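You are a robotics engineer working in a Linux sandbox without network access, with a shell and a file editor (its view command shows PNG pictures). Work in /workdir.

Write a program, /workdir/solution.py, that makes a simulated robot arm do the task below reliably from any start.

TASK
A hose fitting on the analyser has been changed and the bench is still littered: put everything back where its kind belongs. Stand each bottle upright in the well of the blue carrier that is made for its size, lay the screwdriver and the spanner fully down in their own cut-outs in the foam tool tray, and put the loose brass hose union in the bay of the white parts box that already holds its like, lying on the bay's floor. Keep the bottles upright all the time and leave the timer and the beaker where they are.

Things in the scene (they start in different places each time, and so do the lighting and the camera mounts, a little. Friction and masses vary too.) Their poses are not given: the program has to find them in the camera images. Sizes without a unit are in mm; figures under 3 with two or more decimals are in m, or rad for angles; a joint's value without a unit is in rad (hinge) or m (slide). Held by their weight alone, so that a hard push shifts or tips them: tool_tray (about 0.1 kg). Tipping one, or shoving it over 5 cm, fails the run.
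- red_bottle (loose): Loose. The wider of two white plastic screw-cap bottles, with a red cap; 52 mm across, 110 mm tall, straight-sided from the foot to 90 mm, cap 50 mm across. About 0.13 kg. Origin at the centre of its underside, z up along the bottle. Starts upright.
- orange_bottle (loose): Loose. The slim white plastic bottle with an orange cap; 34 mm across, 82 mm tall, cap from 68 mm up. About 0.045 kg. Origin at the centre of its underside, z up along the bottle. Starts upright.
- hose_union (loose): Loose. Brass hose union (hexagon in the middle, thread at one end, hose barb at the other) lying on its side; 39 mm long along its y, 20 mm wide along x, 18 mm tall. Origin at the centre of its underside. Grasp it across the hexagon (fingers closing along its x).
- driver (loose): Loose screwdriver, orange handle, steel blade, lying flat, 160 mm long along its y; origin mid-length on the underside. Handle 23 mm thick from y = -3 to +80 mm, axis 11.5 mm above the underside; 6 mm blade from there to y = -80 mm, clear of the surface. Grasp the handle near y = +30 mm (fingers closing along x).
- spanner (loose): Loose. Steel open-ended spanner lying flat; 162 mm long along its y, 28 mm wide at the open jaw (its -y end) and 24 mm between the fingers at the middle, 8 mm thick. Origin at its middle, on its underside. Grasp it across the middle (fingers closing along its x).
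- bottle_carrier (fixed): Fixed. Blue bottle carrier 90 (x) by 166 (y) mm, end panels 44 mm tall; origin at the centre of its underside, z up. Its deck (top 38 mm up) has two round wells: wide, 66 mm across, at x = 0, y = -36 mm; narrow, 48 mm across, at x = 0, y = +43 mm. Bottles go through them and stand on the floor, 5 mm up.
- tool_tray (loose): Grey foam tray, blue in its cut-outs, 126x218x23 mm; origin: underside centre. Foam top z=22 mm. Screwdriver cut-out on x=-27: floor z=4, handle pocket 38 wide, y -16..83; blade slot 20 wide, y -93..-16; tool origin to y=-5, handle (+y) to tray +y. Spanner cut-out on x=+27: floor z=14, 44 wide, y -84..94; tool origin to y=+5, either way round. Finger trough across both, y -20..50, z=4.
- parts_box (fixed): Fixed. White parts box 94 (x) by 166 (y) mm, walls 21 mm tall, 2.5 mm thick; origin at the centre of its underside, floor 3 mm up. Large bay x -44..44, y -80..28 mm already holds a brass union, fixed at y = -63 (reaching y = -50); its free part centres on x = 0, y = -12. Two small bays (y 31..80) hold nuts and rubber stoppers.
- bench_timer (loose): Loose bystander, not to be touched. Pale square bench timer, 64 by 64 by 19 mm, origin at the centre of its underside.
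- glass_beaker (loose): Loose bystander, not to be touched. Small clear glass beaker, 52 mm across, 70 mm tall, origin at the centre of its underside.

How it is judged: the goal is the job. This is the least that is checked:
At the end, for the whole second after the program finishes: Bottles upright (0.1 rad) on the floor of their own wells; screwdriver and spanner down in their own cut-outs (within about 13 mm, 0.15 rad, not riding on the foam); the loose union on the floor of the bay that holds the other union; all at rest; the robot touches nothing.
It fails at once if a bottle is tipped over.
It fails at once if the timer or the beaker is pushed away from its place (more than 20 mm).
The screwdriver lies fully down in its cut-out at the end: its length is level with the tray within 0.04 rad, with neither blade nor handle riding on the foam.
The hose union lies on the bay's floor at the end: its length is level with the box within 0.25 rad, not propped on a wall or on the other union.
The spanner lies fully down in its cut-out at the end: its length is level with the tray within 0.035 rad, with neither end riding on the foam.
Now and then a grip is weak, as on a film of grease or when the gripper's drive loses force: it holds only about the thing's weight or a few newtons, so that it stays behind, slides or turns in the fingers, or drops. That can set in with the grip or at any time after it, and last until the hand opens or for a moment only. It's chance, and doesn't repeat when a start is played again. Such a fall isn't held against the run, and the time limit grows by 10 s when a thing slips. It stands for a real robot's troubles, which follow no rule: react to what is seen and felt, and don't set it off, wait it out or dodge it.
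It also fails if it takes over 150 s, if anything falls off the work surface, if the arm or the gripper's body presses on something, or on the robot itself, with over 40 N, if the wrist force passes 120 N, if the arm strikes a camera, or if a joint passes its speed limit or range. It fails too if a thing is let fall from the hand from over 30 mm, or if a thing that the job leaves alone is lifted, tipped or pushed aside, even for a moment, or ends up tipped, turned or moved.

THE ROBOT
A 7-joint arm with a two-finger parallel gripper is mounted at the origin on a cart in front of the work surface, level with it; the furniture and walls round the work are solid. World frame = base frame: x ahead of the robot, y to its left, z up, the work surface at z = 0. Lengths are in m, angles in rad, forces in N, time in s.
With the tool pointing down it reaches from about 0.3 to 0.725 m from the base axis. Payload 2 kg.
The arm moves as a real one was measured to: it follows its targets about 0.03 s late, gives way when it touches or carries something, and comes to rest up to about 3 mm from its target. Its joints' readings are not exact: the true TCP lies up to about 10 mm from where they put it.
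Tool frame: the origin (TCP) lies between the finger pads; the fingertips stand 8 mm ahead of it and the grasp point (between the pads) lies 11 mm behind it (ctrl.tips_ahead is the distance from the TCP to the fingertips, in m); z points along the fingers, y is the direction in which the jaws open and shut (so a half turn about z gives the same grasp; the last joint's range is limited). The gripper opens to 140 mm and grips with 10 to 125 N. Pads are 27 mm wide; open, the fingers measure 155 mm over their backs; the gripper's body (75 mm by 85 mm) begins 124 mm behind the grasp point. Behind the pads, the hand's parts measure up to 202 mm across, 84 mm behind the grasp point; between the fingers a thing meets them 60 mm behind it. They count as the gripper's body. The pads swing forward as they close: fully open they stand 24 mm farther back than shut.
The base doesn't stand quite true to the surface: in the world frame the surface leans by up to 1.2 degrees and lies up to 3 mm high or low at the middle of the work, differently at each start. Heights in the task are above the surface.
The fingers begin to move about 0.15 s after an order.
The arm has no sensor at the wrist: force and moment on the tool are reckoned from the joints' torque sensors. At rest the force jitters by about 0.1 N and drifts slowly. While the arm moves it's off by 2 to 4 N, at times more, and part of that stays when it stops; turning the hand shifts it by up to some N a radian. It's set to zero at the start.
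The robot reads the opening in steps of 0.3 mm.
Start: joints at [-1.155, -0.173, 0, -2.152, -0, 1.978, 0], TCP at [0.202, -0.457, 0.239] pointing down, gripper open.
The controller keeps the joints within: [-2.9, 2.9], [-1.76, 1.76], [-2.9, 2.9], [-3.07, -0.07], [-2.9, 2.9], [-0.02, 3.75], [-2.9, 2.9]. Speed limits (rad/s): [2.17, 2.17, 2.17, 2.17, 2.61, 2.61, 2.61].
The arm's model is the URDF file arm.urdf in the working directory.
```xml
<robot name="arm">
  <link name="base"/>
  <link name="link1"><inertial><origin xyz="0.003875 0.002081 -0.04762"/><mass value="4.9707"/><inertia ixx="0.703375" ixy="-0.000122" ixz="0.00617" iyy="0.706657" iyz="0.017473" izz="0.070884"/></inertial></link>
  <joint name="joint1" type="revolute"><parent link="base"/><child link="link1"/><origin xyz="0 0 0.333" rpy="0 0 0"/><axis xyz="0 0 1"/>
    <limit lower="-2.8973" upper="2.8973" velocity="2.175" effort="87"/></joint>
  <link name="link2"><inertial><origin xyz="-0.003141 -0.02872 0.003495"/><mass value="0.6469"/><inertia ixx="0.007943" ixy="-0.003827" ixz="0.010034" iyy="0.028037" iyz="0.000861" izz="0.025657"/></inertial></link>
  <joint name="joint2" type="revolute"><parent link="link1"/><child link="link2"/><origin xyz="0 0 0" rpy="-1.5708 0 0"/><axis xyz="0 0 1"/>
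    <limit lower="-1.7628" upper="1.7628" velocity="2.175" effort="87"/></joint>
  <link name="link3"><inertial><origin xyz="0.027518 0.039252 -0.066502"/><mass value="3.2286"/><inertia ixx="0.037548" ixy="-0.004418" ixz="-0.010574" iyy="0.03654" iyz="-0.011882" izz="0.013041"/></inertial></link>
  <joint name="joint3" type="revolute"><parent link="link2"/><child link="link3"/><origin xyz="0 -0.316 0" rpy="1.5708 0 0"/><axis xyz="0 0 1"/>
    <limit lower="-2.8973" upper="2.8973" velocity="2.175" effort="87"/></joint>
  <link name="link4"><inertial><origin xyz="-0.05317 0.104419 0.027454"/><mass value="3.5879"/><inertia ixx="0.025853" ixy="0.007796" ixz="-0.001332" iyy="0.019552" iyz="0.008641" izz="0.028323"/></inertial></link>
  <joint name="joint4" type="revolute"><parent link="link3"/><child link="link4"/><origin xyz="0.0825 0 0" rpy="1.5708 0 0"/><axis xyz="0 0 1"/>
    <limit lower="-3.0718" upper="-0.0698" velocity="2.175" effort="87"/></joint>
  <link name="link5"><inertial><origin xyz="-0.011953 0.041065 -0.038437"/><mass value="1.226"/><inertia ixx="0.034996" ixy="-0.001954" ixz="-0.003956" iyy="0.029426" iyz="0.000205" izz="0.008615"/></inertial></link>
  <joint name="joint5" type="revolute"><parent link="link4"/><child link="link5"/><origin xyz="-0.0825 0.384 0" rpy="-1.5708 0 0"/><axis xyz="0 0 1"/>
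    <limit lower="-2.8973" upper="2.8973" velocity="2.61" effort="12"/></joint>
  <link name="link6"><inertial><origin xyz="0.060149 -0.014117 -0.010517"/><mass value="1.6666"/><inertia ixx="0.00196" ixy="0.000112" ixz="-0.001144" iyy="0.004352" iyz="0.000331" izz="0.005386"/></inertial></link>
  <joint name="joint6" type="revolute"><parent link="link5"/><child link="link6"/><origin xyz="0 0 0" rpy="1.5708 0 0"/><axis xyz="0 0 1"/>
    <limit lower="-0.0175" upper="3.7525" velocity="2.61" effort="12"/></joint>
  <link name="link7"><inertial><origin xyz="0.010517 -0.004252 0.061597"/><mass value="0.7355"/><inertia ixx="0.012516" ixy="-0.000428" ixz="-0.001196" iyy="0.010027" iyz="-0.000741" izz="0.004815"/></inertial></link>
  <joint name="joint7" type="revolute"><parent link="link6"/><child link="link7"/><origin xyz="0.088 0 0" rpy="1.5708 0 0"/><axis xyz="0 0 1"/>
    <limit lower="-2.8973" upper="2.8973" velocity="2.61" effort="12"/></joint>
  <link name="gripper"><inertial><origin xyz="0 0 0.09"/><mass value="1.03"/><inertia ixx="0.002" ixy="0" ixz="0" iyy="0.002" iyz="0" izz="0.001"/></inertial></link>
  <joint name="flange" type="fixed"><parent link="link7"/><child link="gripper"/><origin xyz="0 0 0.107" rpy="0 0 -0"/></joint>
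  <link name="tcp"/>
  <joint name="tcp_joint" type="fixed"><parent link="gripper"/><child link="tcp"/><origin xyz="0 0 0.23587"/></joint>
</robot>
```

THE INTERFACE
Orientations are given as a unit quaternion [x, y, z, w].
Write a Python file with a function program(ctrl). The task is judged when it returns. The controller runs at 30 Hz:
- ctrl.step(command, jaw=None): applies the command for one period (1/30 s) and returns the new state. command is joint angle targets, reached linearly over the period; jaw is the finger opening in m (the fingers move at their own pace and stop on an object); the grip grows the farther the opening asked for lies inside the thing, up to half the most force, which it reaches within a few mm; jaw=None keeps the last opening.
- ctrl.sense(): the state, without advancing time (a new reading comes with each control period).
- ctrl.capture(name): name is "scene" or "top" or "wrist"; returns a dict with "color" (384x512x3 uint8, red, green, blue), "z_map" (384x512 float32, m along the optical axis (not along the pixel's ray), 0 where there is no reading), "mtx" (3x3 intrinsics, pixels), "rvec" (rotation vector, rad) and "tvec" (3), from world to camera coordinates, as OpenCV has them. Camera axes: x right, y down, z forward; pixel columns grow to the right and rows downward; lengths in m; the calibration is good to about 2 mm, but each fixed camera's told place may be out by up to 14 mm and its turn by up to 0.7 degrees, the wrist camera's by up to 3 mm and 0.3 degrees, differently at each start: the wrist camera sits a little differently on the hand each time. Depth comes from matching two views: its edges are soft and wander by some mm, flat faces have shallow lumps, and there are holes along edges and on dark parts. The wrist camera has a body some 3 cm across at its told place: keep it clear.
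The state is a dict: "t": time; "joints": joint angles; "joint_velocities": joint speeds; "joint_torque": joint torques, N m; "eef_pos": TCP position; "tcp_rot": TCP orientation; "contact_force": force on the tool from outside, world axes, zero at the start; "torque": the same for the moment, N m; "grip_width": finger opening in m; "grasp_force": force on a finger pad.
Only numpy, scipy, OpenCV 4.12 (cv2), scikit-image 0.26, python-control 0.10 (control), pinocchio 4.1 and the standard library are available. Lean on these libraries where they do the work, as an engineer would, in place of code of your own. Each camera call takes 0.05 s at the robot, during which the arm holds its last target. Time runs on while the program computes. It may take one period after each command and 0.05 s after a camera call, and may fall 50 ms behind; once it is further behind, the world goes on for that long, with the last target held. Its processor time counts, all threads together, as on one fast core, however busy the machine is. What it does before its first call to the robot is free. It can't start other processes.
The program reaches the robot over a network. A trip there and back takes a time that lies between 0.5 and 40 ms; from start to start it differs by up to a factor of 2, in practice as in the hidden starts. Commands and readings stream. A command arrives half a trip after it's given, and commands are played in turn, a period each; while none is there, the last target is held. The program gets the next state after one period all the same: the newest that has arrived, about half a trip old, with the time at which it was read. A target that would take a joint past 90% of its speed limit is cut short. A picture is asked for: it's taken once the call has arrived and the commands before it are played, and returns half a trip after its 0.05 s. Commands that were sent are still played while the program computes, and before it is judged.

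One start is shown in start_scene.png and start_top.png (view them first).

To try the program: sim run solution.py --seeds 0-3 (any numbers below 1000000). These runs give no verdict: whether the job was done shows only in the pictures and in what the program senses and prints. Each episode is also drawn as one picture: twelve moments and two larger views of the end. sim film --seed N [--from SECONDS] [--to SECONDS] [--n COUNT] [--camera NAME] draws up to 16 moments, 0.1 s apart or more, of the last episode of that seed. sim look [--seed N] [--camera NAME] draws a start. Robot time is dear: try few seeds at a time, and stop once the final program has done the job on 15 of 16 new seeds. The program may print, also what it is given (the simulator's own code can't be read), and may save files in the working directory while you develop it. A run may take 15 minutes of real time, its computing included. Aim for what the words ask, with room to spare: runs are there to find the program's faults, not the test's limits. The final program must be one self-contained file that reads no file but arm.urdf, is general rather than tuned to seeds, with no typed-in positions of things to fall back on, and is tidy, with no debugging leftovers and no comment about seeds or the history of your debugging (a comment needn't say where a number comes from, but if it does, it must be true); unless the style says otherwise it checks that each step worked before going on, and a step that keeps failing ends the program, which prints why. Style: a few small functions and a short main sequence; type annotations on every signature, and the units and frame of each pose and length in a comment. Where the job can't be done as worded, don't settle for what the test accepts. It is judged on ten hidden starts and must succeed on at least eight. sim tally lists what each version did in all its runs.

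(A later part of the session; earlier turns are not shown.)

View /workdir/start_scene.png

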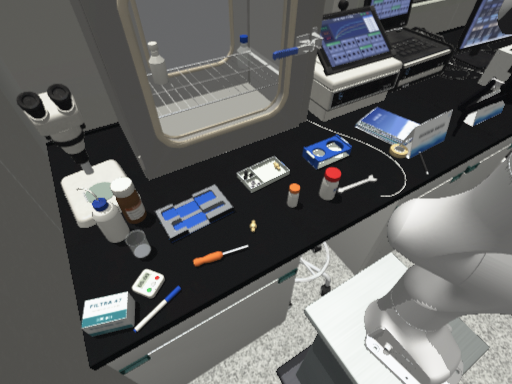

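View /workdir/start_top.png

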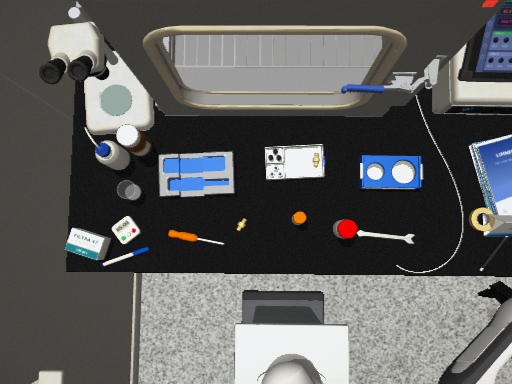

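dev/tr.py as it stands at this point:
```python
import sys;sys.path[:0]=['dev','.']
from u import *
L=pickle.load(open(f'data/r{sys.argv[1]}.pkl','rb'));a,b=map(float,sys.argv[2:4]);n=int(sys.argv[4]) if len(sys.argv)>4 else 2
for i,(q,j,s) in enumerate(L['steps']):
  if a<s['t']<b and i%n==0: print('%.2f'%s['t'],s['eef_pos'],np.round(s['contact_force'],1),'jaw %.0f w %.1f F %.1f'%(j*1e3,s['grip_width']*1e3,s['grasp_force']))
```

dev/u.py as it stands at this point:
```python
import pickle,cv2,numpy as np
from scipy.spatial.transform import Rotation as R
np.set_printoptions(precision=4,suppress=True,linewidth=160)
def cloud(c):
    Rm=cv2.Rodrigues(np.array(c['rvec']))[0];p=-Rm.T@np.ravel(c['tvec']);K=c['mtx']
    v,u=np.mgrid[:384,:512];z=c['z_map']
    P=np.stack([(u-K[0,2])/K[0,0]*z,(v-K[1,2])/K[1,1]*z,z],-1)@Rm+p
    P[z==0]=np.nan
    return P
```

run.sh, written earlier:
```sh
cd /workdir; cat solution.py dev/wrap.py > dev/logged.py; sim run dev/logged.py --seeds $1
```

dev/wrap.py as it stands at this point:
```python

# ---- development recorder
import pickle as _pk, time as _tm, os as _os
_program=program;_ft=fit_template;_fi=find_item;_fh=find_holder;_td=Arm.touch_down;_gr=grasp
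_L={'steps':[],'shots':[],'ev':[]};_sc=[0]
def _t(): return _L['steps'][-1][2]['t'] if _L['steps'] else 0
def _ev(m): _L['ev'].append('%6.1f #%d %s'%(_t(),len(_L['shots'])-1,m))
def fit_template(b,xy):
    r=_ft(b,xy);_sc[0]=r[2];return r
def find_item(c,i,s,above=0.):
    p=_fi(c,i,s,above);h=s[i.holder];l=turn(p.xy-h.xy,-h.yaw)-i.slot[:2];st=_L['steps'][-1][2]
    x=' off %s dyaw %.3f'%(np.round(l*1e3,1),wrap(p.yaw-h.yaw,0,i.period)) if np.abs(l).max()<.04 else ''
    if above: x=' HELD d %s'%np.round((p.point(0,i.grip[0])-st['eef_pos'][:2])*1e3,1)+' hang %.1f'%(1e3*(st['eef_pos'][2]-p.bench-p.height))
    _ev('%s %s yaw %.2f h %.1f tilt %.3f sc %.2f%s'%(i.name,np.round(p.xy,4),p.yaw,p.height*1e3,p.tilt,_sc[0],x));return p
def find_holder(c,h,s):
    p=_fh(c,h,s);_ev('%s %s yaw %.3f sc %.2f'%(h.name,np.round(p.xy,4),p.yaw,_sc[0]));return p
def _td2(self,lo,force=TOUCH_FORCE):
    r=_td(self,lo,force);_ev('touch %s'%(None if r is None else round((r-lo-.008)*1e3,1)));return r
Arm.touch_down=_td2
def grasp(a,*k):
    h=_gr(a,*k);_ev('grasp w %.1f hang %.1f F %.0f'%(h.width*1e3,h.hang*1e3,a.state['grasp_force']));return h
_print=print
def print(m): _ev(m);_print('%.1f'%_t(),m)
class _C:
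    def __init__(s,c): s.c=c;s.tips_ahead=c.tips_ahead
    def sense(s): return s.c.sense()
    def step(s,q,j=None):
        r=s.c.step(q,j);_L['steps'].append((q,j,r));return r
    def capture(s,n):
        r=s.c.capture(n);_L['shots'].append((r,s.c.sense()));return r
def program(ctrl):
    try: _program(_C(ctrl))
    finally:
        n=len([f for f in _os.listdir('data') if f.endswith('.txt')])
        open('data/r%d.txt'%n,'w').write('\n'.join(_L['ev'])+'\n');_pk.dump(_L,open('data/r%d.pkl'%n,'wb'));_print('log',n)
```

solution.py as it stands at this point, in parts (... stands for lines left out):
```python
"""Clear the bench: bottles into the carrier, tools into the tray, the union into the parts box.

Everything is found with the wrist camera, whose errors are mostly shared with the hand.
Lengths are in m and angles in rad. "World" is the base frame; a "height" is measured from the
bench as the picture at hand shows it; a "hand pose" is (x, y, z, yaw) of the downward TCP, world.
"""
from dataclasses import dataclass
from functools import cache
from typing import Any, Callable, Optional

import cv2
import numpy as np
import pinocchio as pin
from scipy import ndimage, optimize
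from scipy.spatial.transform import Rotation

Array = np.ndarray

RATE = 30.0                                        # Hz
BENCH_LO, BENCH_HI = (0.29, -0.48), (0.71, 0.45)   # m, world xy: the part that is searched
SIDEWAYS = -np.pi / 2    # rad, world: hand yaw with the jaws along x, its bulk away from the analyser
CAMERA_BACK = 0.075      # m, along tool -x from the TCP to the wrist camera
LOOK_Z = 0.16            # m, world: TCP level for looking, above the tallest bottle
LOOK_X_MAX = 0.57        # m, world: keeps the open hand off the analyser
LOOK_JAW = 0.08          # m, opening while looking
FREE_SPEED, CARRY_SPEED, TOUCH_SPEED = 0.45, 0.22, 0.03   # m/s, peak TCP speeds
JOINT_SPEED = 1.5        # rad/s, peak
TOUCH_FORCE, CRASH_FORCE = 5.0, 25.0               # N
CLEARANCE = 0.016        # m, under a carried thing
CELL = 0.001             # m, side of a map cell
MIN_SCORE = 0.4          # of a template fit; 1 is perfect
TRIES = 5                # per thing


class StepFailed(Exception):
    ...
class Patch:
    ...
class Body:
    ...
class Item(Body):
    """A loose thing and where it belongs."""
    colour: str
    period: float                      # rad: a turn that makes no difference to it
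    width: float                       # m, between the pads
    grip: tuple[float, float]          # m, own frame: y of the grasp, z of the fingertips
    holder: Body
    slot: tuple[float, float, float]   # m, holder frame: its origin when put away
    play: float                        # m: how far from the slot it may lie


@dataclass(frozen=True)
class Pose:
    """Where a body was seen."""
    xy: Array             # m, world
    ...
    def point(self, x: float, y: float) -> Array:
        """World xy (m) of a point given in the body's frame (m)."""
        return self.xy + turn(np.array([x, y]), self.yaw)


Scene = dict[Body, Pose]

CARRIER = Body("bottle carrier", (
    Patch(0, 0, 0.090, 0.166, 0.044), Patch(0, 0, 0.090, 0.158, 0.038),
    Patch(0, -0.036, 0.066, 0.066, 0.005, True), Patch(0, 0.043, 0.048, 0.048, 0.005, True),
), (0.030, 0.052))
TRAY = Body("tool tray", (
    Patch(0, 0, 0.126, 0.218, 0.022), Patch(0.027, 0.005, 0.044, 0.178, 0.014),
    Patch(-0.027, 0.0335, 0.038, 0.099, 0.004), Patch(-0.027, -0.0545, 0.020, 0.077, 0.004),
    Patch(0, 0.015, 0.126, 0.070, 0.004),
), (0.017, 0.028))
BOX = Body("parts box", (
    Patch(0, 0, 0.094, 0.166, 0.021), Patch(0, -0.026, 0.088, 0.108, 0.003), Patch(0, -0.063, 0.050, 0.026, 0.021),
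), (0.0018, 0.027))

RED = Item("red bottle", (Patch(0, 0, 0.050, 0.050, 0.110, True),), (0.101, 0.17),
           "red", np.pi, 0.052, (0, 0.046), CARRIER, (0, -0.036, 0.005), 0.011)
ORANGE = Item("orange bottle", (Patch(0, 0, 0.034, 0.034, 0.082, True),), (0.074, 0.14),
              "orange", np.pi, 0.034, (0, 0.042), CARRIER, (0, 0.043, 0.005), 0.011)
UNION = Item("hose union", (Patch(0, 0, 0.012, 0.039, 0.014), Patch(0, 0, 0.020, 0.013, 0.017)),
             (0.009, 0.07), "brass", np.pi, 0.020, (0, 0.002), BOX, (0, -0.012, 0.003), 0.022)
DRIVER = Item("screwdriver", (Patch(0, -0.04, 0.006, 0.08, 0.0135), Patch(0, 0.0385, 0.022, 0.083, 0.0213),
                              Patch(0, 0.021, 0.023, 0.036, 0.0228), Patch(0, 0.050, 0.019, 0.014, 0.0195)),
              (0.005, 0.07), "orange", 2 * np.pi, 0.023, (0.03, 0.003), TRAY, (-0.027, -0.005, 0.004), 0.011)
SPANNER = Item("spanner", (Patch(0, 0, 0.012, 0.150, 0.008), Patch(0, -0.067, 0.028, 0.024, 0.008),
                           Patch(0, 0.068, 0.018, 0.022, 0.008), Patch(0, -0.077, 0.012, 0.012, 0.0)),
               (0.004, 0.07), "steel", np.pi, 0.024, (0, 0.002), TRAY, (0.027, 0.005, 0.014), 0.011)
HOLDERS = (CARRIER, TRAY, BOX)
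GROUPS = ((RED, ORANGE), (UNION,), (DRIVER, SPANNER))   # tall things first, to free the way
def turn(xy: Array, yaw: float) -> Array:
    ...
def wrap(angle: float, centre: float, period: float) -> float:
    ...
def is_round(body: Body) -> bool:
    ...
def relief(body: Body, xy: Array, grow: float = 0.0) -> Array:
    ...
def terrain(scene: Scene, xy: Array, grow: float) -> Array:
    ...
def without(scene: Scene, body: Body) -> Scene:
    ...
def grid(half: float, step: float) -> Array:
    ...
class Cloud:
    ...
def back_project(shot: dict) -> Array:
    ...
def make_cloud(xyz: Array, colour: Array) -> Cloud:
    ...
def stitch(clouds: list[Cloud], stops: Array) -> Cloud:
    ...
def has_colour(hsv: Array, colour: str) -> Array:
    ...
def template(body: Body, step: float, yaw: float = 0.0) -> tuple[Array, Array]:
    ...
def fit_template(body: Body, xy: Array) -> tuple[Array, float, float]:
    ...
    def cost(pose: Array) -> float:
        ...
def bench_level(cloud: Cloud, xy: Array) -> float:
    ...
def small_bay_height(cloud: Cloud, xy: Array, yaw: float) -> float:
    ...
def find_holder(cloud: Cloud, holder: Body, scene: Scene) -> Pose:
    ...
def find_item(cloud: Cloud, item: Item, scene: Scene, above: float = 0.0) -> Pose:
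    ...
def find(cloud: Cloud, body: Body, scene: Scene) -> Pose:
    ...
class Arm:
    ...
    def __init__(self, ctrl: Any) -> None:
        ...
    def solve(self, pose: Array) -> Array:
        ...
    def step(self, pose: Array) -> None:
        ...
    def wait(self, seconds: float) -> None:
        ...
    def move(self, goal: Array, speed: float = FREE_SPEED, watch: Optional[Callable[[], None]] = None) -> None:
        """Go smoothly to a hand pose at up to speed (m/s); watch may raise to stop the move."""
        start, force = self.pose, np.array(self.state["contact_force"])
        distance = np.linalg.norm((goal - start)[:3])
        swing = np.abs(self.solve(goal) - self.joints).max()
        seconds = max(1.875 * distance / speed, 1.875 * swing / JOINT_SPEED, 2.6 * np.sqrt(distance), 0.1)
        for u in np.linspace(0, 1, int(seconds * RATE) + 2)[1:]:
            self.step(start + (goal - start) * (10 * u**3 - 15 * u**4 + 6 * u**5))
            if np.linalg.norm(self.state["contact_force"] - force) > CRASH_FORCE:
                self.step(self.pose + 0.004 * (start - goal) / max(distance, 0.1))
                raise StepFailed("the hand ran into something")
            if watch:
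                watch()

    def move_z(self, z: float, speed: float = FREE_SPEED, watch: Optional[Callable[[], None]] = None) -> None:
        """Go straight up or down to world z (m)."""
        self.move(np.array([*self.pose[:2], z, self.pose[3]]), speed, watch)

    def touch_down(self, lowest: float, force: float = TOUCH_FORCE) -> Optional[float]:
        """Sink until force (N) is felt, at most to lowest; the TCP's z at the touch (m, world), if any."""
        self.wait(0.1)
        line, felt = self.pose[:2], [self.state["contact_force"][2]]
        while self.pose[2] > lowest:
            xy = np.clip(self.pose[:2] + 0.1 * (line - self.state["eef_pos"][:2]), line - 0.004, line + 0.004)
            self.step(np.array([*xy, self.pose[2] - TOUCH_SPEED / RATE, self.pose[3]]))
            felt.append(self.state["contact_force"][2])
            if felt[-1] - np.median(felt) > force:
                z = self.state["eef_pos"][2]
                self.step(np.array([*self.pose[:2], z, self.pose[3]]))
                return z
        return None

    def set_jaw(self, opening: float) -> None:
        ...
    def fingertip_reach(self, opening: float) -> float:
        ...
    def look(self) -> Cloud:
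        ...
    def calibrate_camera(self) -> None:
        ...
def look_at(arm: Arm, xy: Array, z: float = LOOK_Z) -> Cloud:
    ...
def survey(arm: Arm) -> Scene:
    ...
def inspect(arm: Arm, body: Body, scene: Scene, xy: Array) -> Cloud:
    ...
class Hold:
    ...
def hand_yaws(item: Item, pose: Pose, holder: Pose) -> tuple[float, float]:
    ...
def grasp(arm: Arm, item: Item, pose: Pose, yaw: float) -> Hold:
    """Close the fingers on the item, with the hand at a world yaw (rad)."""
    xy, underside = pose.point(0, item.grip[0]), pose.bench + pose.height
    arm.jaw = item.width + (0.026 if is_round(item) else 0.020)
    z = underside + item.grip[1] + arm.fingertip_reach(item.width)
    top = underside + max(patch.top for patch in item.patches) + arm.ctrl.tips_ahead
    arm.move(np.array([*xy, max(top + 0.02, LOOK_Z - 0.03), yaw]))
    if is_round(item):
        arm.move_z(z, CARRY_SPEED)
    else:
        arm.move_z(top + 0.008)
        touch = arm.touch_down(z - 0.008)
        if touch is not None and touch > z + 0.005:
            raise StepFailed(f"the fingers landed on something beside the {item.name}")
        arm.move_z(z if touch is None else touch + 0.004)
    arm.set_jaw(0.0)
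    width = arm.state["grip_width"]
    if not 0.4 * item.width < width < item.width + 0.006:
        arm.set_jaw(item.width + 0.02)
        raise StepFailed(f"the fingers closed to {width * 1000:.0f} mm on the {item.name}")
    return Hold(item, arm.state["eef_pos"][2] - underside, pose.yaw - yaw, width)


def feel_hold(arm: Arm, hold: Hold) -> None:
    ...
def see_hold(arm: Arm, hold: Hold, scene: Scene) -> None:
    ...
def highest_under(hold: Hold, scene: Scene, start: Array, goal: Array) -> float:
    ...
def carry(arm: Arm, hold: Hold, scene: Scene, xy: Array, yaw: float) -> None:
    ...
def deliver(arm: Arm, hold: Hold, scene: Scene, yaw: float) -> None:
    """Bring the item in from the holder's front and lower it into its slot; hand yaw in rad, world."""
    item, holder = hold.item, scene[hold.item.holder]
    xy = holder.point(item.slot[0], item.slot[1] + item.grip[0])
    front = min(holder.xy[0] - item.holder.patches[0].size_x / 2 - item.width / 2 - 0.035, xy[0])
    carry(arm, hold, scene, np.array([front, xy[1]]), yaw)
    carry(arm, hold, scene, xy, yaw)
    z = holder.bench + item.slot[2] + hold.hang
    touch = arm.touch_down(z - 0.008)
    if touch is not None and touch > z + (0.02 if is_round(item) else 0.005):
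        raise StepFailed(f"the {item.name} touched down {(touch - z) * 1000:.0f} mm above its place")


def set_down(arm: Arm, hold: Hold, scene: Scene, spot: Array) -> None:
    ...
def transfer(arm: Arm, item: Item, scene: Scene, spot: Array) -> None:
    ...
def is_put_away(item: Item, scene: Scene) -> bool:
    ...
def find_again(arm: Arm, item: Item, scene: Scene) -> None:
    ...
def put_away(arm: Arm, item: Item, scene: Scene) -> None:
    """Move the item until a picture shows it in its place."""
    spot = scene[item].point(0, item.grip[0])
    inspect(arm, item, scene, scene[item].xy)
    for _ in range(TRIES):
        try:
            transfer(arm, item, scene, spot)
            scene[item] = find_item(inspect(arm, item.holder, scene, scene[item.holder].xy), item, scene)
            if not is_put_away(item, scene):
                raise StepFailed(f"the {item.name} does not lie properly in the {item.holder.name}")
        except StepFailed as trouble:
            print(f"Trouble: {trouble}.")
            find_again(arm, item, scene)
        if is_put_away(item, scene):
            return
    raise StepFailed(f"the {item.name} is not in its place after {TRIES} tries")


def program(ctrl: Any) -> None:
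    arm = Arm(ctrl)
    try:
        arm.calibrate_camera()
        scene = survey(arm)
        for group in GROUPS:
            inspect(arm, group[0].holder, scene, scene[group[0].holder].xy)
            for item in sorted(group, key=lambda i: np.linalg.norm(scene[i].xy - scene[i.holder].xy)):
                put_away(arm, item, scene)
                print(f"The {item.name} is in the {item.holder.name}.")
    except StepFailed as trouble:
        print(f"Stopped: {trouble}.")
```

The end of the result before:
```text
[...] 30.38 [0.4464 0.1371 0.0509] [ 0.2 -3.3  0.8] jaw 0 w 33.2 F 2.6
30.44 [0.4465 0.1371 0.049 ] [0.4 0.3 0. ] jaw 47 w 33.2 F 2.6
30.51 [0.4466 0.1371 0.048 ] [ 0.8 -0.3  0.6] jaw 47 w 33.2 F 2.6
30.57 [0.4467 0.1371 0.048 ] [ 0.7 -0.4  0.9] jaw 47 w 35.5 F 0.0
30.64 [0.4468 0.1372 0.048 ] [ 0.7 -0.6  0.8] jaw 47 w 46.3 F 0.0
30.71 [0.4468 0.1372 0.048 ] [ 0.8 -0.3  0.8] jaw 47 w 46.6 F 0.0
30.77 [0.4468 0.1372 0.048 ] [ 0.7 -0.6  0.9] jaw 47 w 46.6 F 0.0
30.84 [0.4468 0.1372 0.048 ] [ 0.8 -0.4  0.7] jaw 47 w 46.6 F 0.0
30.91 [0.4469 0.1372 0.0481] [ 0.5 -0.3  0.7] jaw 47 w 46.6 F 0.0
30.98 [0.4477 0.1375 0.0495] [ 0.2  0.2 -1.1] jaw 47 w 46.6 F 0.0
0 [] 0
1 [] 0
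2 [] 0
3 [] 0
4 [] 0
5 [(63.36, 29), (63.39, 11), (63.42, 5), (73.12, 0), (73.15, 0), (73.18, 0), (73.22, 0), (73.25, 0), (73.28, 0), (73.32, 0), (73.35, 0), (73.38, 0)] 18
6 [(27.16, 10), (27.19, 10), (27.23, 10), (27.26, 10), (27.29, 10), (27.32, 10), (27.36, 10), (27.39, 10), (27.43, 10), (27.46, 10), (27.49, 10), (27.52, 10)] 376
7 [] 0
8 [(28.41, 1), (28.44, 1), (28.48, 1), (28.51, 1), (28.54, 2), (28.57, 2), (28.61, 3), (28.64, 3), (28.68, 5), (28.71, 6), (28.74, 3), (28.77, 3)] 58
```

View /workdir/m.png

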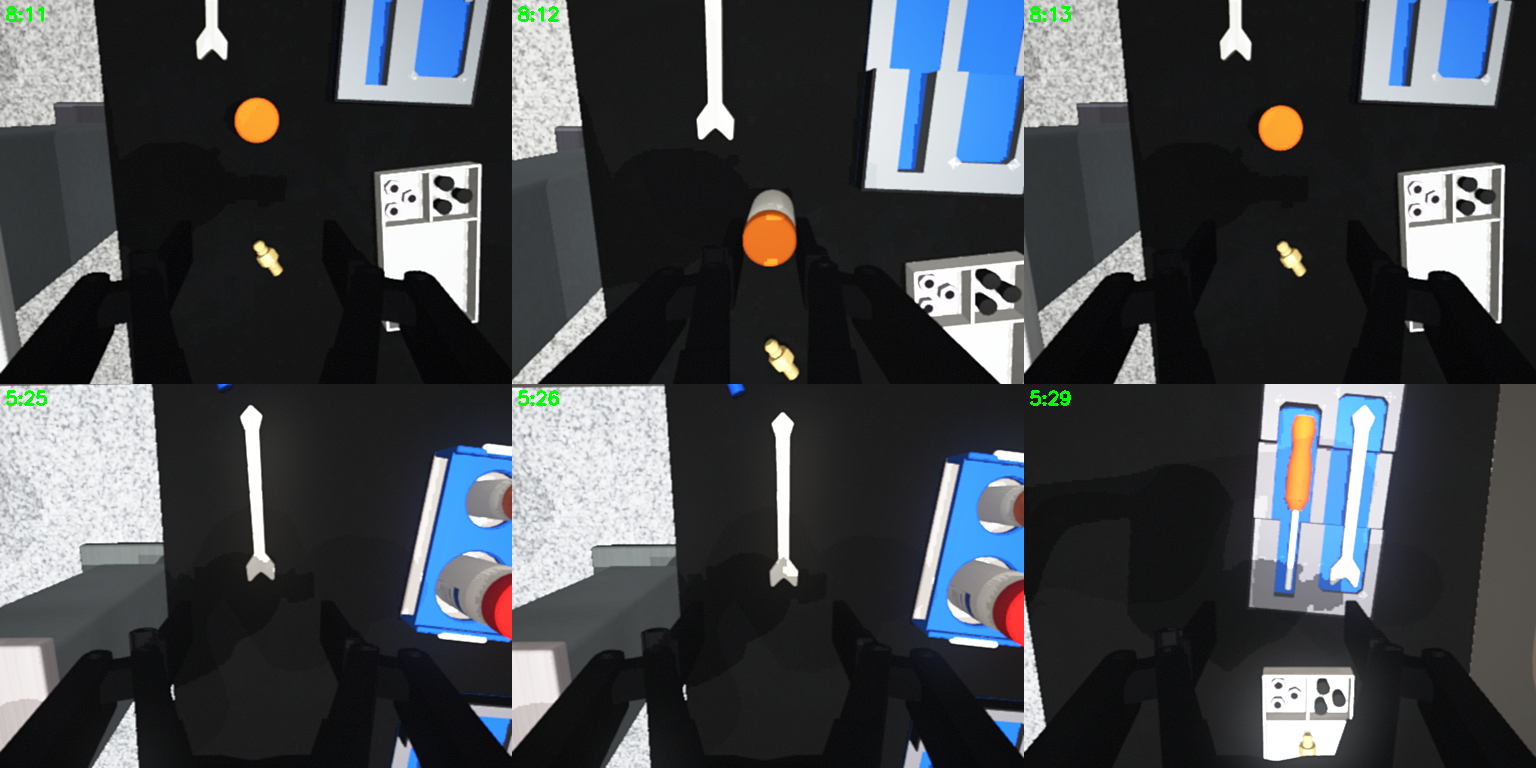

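```bash
cd /workdir; python3 dev/tr.py 5 63.1 63.8 1; python3 dev/tr.py 6 26.5 36 8; sed -n 14,26p data/r6.txt
```

```text
63.16 [0.4976 0.0196 0.0565] [ 0.   1.3 -0. ] jaw 0 w 18.7 F 63.6
63.19 [0.4976 0.0196 0.0566] [-0.2  1.4 -0.3] jaw 0 w 18.7 F 63.6
63.23 [0.4977 0.0196 0.0567] [-0.1  1.8 -0.5] jaw 0 w 18.7 F 63.6
63.26 [0.4982 0.0196 0.0569] [-1.   2.3 -0.3] jaw 0 w 18.7 F 63.6
63.29 [0.4995 0.0197 0.0574] [-1.7  1.3 -0.9] jaw 0 w 18.7 F 63.6
63.33 [0.5019 0.0197 0.0579] [-1.9  2.4 -0.2] jaw 0 w 18.7 F 63.5
63.36 [0.5053 0.0198 0.0583] [-1.5  2.4  0. ] jaw 0 w 20.7 F 28.7
63.39 [0.5098 0.0199 0.0586] [-2.4  2.7  0.3] jaw 0 w 22.2 F 11.4
63.42 [0.5152 0.02   0.0586] [-0.   3.4 -0.1] jaw 0 w 22.4 F 5.2
63.46 [0.5215 0.0201 0.0585] [-0.6  2.7  0.1] jaw 0 w 18.5 F 67.9
63.49 [0.5285 0.0201 0.0581] [-0.5  3.1 -0.9] jaw 0 w 18.5 F 66.6
63.52 [0.5359 0.0202 0.0577] [-0.3  1.1  1.5] jaw 0 w 18.5 F 66.6
63.56 [0.5436 0.0202 0.0572] [ 0.6  1.4 -0.5] jaw 0 w 18.5 F 66.6
63.59 [0.551  0.0203 0.0568] [ 0.6  3.3 -1.4] jaw 0 w 18.5 F 66.6
63.62 [0.5581 0.0203 0.0565] [ 2.4  2.1 -2.3] jaw 0 w 18.5 F 66.6
63.66 [0.5644 0.0203 0.0562] [2.3 1.5 0.5] jaw 0 w 18.5 F 66.6
63.69 [0.57   0.0203 0.0561] [ 3.7  2.8 -1.3] jaw 0 w 18.5 F 66.6
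63.73 [0.5747 0.0203 0.0561] [ 2.4  2.2 -1. ] jaw 0 w 18.5 F 66.6
63.76 [0.5785 0.0203 0.0562] [ 1.5  1.9 -0.8] jaw 0 w 18.5 F 66.6
63.79 [0.5812 0.0202 0.0563] [2.4 2.5 0.1] jaw 0 w 18.5 F 66.6
26.73 [ 0.4367 -0.116   0.0465] [-2.2 -3.6 -1.6] jaw 0 w 33.5 F 1.4
26.99 [ 0.4366 -0.116   0.0474] [-1.3 -2.2 -1.4] jaw 0 w 31.8 F 25.4
27.26 [ 0.4377 -0.1163  0.0815] [-1.2 -1.9  1.9] jaw 0 w 32.7 F 10.1
27.52 [ 0.4351 -0.1156  0.0863] [-0.3 -1.8 -1.2] jaw 0 w 32.7 F 10.1
27.89 [ 0.4359 -0.1158  0.0862] [-0.3 -1.7  0.1] jaw 0 w 32.7 F 10.1
28.16 [ 0.4372 -0.1106  0.0862] [ 0.4 -1.4 -0.3] jaw 0 w 32.7 F 10.1
28.43 [ 0.4388 -0.0936  0.0862] [ 0.7 -2.2 -1.1] jaw 0 w 32.7 F 10.1
28.69 [ 0.4418 -0.0633  0.0863] [ 0.2 -3.7 -0.5] jaw 0 w 32.7 F 10.1
28.96 [ 0.4456 -0.0206  0.0864] [-0.8 -1.6 -0.5] jaw 0 w 32.7 F 10.1
29.23 [0.4501 0.0314 0.0873] [-1.9 -1.7 -0.3] jaw 0 w 32.7 F 10.1
29.49 [0.4566 0.0887 0.0868] [-1.  -2.5 -0.3] jaw 0 w 32.7 F 10.1
29.76 [0.4623 0.1461 0.0868] [-2.2 -2.2 -1.1] jaw 0 w 32.7 F 10.1
30.02 [0.4676 0.1986 0.0867] [-1.  -2.5 -0.7] jaw 0 w 32.7 F 10.1
30.29 [0.4721 0.2418 0.0866] [-0.2 -1.2 -0.8] jaw 0 w 32.7 F 10.1
30.56 [0.4754 0.2727 0.0866] [ 0.  -1.7 -1.8] jaw 0 w 32.7 F 10.1
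30.82 [0.4774 0.2905 0.0866] [ 0.1 -1.7 -0.8] jaw 0 w 32.7 F 10.1
31.09 [0.4782 0.2968 0.0867] [-0.3 -1.8 -0.4] jaw 0 w 32.7 F 10.1
31.36 [0.4785 0.2972 0.087 ] [-0.4 -2.3 -1.6] jaw 0 w 32.7 F 10.1
31.62 [0.4797 0.298  0.1134] [-0.1 -0.4  1.3] jaw 0 w 32.7 F 10.1
31.89 [0.478  0.2969 0.1124] [-0.6 -0.4 -1.7] jaw 0 w 32.7 F 10.1
32.27 [0.4877 0.2978 0.1146] [-2.3 -0.1  0.2] jaw 0 w 32.7 F 10.1
32.54 [0.5412 0.2962 0.1126] [-1.7 -1.8 -0.4] jaw 0 w 32.7 F 10.1
32.81 [0.5796 0.2968 0.1127] [ 0.8 -1.7 -1.4] jaw 0 w 32.7 F 10.1
33.08 [0.581  0.2975 0.1128] [-0.2 -1.   0.4] jaw 0 w 32.7 F 10.1
33.34 [0.5801 0.2971 0.1046] [-0.7 -1.  -0.2] jaw 0 w 32.7 F 10.1
33.61 [0.5801 0.2973 0.097 ] [-0.4 -1.3  1. ] jaw 0 w 32.7 F 10.1
33.88 [0.5803 0.2975 0.0887] [-0.9 -2.2 -0.5] jaw 0 w 32.7 F 10.1
34.14 [0.5803 0.2975 0.0809] [-0.5 -2.1 -0.8] jaw 0 w 32.7 F 10.1
34.41 [0.5803 0.2975 0.0728] [ 0.4 -0.8 -1.1] jaw 0 w 32.7 F 10.1
34.67 [0.5803 0.2975 0.0648] [-1.5 -0.7 -0.8] jaw 0 w 32.7 F 10.1
34.94 [0.5805 0.2977 0.0576] [-0.8 -2.4  0.9] jaw 0 w 32.7 F 10.4
35.21 [0.5815 0.2982 0.0539] [-1.  -0.5  1.2] jaw 47 w 32.9 F 6.8
35.48 [0.5808 0.2979 0.0532] [-0.9 -2.2 -0.4] jaw 47 w 46.6 F 0.0
35.74 [0.5818 0.2984 0.0563] [-0.2 -0.3 -3. ] jaw 47 w 46.6 F 0.0
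  20.9 #9 touch -0.7
  22.7 #10 bottle carrier [0.5754 0.2548] yaw -0.114 sc 0.77
  22.7 #10 red bottle [0.5705 0.22  ] yaw 0.00 h 5.3 tilt -0.004 sc 0.88 off [-0.9  0.9] dyaw 0.114
  22.7 #10 The red bottle is in the bottle carrier.
  24.9 #11 orange bottle [ 0.4364 -0.1159] yaw 0.00 h 0.0 tilt 0.009 sc 0.89
  26.9 #11 grasp w 30.7 hang 48.3 F 61
  27.6 #12 orange bottle [ 0.4363 -0.1141] yaw 0.00 h 39.6 tilt 0.004 sc 0.84 HELD d [0.7 1.6] hang 47.1
  31.9 #13 orange bottle [0.4789 0.2987] yaw 0.00 h 59.2 tilt -0.008 sc 0.86 HELD d [0.9 1.8] hang 47.2
  35.1 #13 touch -5.8
  37.4 #14 bottle carrier [0.5751 0.2546] yaw -0.117 sc 0.77
  37.4 #14 orange bottle [0.5824 0.2978] yaw 0.00 h 4.8 tilt 0.021 sc 0.88 off [2.3 0.8] dyaw 0.117
  37.4 #14 The orange bottle is in the bottle carrier.
  40.0 #15 parts box [ 0.577  -0.2632] yaw 6.189 sc 0.71
```

```bash
cd /workdir; python3 - <<'E'
import sys;sys.path[:0]=['dev','.']
from u import *
d=pickle.load(open('data/survey.pkl','rb'))
for k in (7,8,9):
  c,s=d['w'][k];Rt=R.from_quat(s['tcp_rot']).as_matrix();P=cloud(c).reshape(-1,3);P=P[np.isfinite(P[:,0])];T=(P-s['eef_pos'])@Rt
  print(s['grip_width'],[(int(h*1e3),int(1e3*np.percentile(abs(T[m,1]+.0015),99)),int(-1e3*np.percentile(T[m,0],2))) for h in np.arange(0,.13,.01) for m in [(.008-T[:,2]>h)&(.008-T[:,2]<h+.01)&(abs(T[:,0])<.03)&(abs(T[:,1])<.11)] if m.sum()>10])
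E
```

```text
0.080088 [(0, 66, 9), (10, 54, 11), (20, 53, 11), (30, 77, 11), (40, 87, 11), (50, 88, 11), (60, 88, 12), (70, 82, 16), (80, 73, 11), (90, 76, 10), (100, 75, 10), (110, 71, 10), (120, 70, 10)]
0.049984 [(0, 61, 10), (10, 79, 11), (20, 64, 11), (30, 78, 11), (40, 70, 11), (50, 70, 11), (60, 71, 14), (70, 67, 16), (80, 65, 10), (90, 66, 10), (100, 65, 10), (110, 64, 10), (120, 62, 10)]
0.02414 [(0, 43, 10), (10, 43, 11), (20, 59, 11), (30, 50, 11), (40, 61, 12), (50, 57, 12), (60, 62, 15), (70, 54, 16), (80, 50, 10), (90, 65, 10), (100, 58, 10), (110, 58, 10), (120, 58, 10)]
```

```bash
cd /workdir; python3 - <<'E'
exec(open('dev/ed.py').read())
cut("FREE_SPEED, CARRY_SPEED","CLEARANCE =",'''FREE_SPEED, CARRY_SPEED, BOTTLE_SPEED, TOUCH_SPEED = 0.35, 0.18, 0.12, 0.03   # m/s, at the TCP
JOINT_SPEED = 1.2        # rad/s
RAMP = 0.5               # s, to get up to speed
TOUCH_FORCE, CRASH_FORCE = 5.0, 25.0               # N, on the tool
FIRM_GRIP = 25.0         # N on a pad; less is a weak grip
# m, tool frame: the hand's outline in tiers of (level above the fingertips, reach along y beyond a pad)
HAND_TIERS = ((0.0, 0.014), (0.03, 0.045), (0.055, 0.06))
''')
cut("        seconds = max(1.875","            if np.linalg.norm(self.state[\"contact",'''        cruise = max(distance / speed, swing / JOINT_SPEED)
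        seconds = max(cruise + min(cruise, RAMP), 2.6 * np.sqrt(distance), 0.1)
        times = np.linspace(0, seconds, int(seconds * RATE) + 2)[1:-1]
        pace = np.sin(np.pi / 2 * np.minimum(np.minimum(times, seconds - times) / min(RAMP, seconds / 2), 1)) ** 2
        for share in np.cumsum(pace) / pace.sum():
            self.step(start + (goal - start) * share)
''')
rep("def touch_down(self, lowest: float, force: float = TOUCH_FORCE)","def touch_down(self, lowest: float)")
rep("Sink until force (N) is felt, at most to lowest; the TCP's z at the touch (m, world), if any.","Sink until something is felt, at most to world z lowest (m); the TCP's z (m) at the touch, if any.")
rep("np.median(felt) > force","np.median(felt) > TOUCH_FORCE")
rep("    play: float                        # m: how far from the slot it may lie","    play: float                        # m: how far from the slot it may lie, along each axis")
rep("(0, -0.012, 0.003), 0.022)","(0, -0.012, 0.003), 0.036)")
cut("        touch = arm.touch_down(z - 0.008)\n        if touch is not None and touch > z + 0.005:","def program",'''        touch = arm.touch_down(z - 0.010)
        if touch is not None and touch > z + 0.005:
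            raise StepFailed(f"the fingers landed on something beside the {item.name}")
        arm.move_z(z - 0.004 if touch is None else touch + 0.004)
    arm.set_jaw(0.0)
    width = arm.state["grip_width"]
    if not 0.4 * item.width < width < item.width + 0.006:
        arm.set_jaw(item.width + 0.02)
        raise StepFailed(f"the fingers closed to {width * 1000:.0f} mm on the {item.name}")
    return Hold(item, arm.state["eef_pos"][2] - underside, pose.yaw - yaw, width)


def feel_hold(arm: Arm, hold: Hold, least_force: float) -> None:
    """Check that the item is between the pads, which press with at least least_force (N)."""
    if arm.state["grip_width"] < hold.width - 0.006:
        raise StepFailed(f"the {hold.item.name} slipped out of the fingers")
    if arm.state["grasp_force"] < least_force:
        raise StepFailed(f"the grip on the {hold.item.name} went weak")


def see_hold(arm: Arm, hold: Hold, scene: Scene) -> None:
    """Check in a picture that the item still sits in the hand as it was gripped."""
    item, underside = hold.item, arm.pose[2] - hold.hang
    seen = find_item(arm.look(), item, scene, underside - scene[item].bench - 0.012)
    shift = np.linalg.norm(seen.point(0, item.grip[0]) - arm.state["eef_pos"][:2])
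    sag = arm.state["eef_pos"][2] - hold.hang - seen.bench - seen.height
    if shift > 0.008 or sag > 0.006 or abs(seen.tilt) > (0.3 if item is UNION else 0.1):
        raise StepFailed(f"the {item.name} moved in the fingers (shift {shift * 1000:.0f} mm, "
                         f"sag {sag * 1000:.0f} mm, tilt {seen.tilt:.2f} rad)")


def height_to_clear(hold: Hold, scene: Scene, start: Array, goal: Array, margin: float = 0.004) -> float:
    """Least height (m) of the item's underside at which it and the hand pass between two hand poses."""
    item, points = hold.item, grid(0.1, 0.006)   # m, from the grasp point along the item's axes
    tiers = [(0.0, turn(points[relief(item, points, 0.012) > 0] - [0, item.grip[0]], hold.twist))]
    tiers += [(item.grip[1] + level, points[np.all(np.abs(points) < [0.02, item.width / 2 + reach], axis=-1)])
              for level, reach in HAND_TIERS]
    poses = np.linspace(start, goal, 1 + int(np.linalg.norm((goal - start) * [100, 100, 0, 10])))
    return max(terrain(without(scene, item), np.array([p[:2] + turn(outline, p[3]) for p in poses]), margin).max()
               - level for level, outline in tiers)


def carry(arm: Arm, hold: Hold, scene: Scene, xy: Array, yaw: float, least_force: float) -> None:
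    """Take the item, as low as is safe, to world xy (m) and hand yaw (rad); stop below least_force (N)."""
    goal, speed = np.array([*xy, 0.0, yaw]), BOTTLE_SPEED if is_round(hold.item) else CARRY_SPEED
    bench = max(scene[hold.item].bench, scene[hold.item.holder].bench)
    goal[2] = max(bench + height_to_clear(hold, scene, arm.pose, goal) + CLEARANCE + hold.hang, arm.pose[2])
    arm.move_z(goal[2], speed, lambda: feel_hold(arm, hold, FIRM_GRIP))
    see_hold(arm, hold, scene)
    feel_hold(arm, hold, FIRM_GRIP)
    arm.move(goal, speed, lambda: feel_hold(arm, hold, least_force))


def deliver(arm: Arm, hold: Hold, scene: Scene, yaw: float) -> None:
    """Bring the item in from the holder's front and lower it into its slot; hand yaw in rad, world."""
    item, holder = hold.item, scene[hold.item.holder]
    xy = holder.point(item.slot[0], item.slot[1] + item.grip[0])
    front = holder.xy[0] - item.holder.patches[0].size_x / 2 - item.width / 2 - 0.04
    carry(arm, hold, scene, np.array([front, xy[1]]), yaw, FIRM_GRIP)
    carry(arm, hold, scene, xy, yaw, -np.inf)   # from here on, the slot is the nearest place to put it down
    z = holder.bench + item.slot[2] + hold.hang
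    touch = arm.touch_down(z - 0.006)
    if touch is not None and touch > z + 0.006 and find_item(arm.look(), item, scene).height > item.slot[2] + 0.012:
        raise StepFailed(f"the {item.name} touched down {(touch - z) * 1000:.0f} mm above its place")


def set_down(arm: Arm, hold: Hold, scene: Scene) -> None:
    """Put a badly held item on the nearest free piece of the bench."""
    offsets = sorted(grid(0.2, 0.02).reshape(-1, 2), key=np.linalg.norm)
    spots = (arm.pose + [*offset, 0, 0] for offset in offsets)
    spot = next((s for s in spots if np.all((s[:2] > FREE_LO) & (s[:2] < FREE_HI))
                 and height_to_clear(hold, scene, s, s, 0.01) <= 0), None)
    if spot is None:
        raise StepFailed(f"there is no room to put the {hold.item.name} down")
    bench_z = scene[hold.item].bench + hold.hang
    obstacle = height_to_clear(hold, scene, arm.pose, spot)
    if obstacle > 0:
        spot[2] = max(spot[2], bench_z + obstacle + CLEARANCE)
        arm.move_z(spot[2], BOTTLE_SPEED)
    arm.move(spot, BOTTLE_SPEED)
    arm.touch_down(bench_z - 0.006)


def transfer(arm: Arm, item: Item, scene: Scene) -> None:
    """One go at moving the item to its slot; it ends with the hand open."""
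    pick_yaw, place_yaw = hand_yaws(item, scene[item], scene[item.holder])
    hold = grasp(arm, item, scene[item], pick_yaw)
    try:
        deliver(arm, hold, scene, place_yaw)
    except StepFailed:
        arm.wait(0.15)
        if arm.state["grip_width"] > 0.4 * hold.width:
            set_down(arm, hold, scene)
        raise
    finally:
        arm.set_jaw(item.width + 0.012)


def is_put_away(item: Item, scene: Scene) -> bool:
    pose, holder = scene[item], scene[item.holder]
    offset = turn(pose.xy - holder.xy, -holder.yaw) - item.slot[:2]
    seated = np.abs(offset).max() < item.play and abs(pose.height - item.slot[2]) < 0.003
    if item.holder is TRAY:
        return seated and abs(pose.tilt) < 0.03 and abs(wrap(pose.yaw - holder.yaw, 0, item.period)) < 0.12
    return seated and abs(pose.tilt) < (0.2 if item is UNION else 0.09)


def find_again(arm: Arm, item: Item, scene: Scene, xy: Array) -> None:
    """Find an item near a world point (m), or else anywhere on the bench."""
    try:
        inspect(arm, item, scene, xy)
    except StepFailed:
        scene.update(survey(arm))
        inspect(arm, item.holder, scene, scene[item.holder].xy)
        inspect(arm, item, scene, scene[item].xy)


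def put_away(arm: Arm, group: tuple[Item, ...], scene: Scene) -> None:
    """Move the items of one holder, nearest first, until pictures show them all in their places."""
    holder, tries = group[0].holder, dict.fromkeys(group, 0)
    inspect(arm, holder, scene, scene[holder].xy)
    while loose := [item for item in group if not is_put_away(item, scene)]:
        item = min(loose, key=lambda i: np.linalg.norm(scene[i].xy - scene[holder].xy))
        tries[item] += 1
        if tries[item] > TRIES:
            raise StepFailed(f"the {item.name} is not in its place after {TRIES} tries")
        find_again(arm, item, scene, scene[item].xy)
        if is_put_away(item, scene):
            continue
        try:
            transfer(arm, item, scene)
        except StepFailed as trouble:
            print(f"Trouble: {trouble}.")
            scene[item] = replace(scene[item], xy=arm.pose[:2] - turn(np.array([0, item.grip[0]]), scene[item].yaw),
                                  height=0.0)
            continue
        scene[item] = replace(scene[holder], xy=scene[holder].point(*item.slot[:2]), height=item.slot[2])
        cloud = inspect(arm, holder, scene, scene[holder].xy)
        for placed in [item] + [other for other in group if other not in loose]:
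            try:
                scene[placed] = find_item(cloud, placed, scene)
            except StepFailed:
                find_again(arm, placed, scene, scene[placed].xy)


''')
cut("            inspect(arm, group[0].holder","    except StepFailed as trouble:\n        print(f\"Stopped",'''            put_away(arm, group, scene)
            print(f"In the {group[0].holder.name}: {', '.join(item.name for item in group)}.")
''')
rep("import dataclass","import dataclass, replace")
rep("SIDEWAYS = ","FREE_LO, FREE_HI = (0.34, -0.35), (0.56, 0.34)     # m, world xy: where a thing may be put down\nSIDEWAYS = ")
save()
E
sed -i 's/def _td2(self,lo,force=TOUCH_FORCE):/def _td2(self,lo):/; s/_td(self,lo,force)/_td(self,lo)/; s/r-lo-.008/r-lo-.006/' dev/wrap.py
bash dev/run.sh 7-12 | grep -v "In the\|drawn\|printed"
```

```text
seed 7: ran (92.93 s, 6.24 s of it while the program computed)
  peaks (forces smoothed over 0.04 s; joint_speed as a share of its limit): {'wrist_N': 9.27, 'joint_speed': 0.56}
    77.1 Trouble: the grip on the screwdriver went weak.
    log 11
seed 8: ran (82.47 s, 6.16 s of it while the program computed)
  peaks (forces smoothed over 0.04 s; joint_speed as a share of its limit): {'wrist_N': 9.99, 'joint_speed': 0.48}
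    log 10
seed 9: ran (92.78 s, 6.22 s of it while the program computed)
  peaks (forces smoothed over 0.04 s; joint_speed as a share of its limit): {'wrist_N': 10.95, 'joint_speed': 0.53}
    63.8 Trouble: the grip on the spanner went weak.
    log 12
seed 10: ran (82.7 s, 6.15 s of it while the program computed)
  peaks (forces smoothed over 0.04 s; joint_speed as a share of its limit): {'wrist_N': 10.31, 'joint_speed': 0.54}
    log 9
seed 11: ran (82.24 s, 6.12 s of it while the program computed)
  peaks (forces smoothed over 0.04 s; joint_speed as a share of its limit): {'wrist_N': 9.45, 'joint_speed': 0.48}
    log 13
seed 12: ran (100.96 s, 6.1 s of it while the program computed)
  peaks (forces smoothed over 0.04 s; joint_speed as a share of its limit): {'wrist_N': 9.33, 'joint_speed': 0.48}
    49.1 Trouble: the grip on the hose union went weak.
    72.1 Trouble: the grip on the screwdriver went weak.
    log 14
6 run
```

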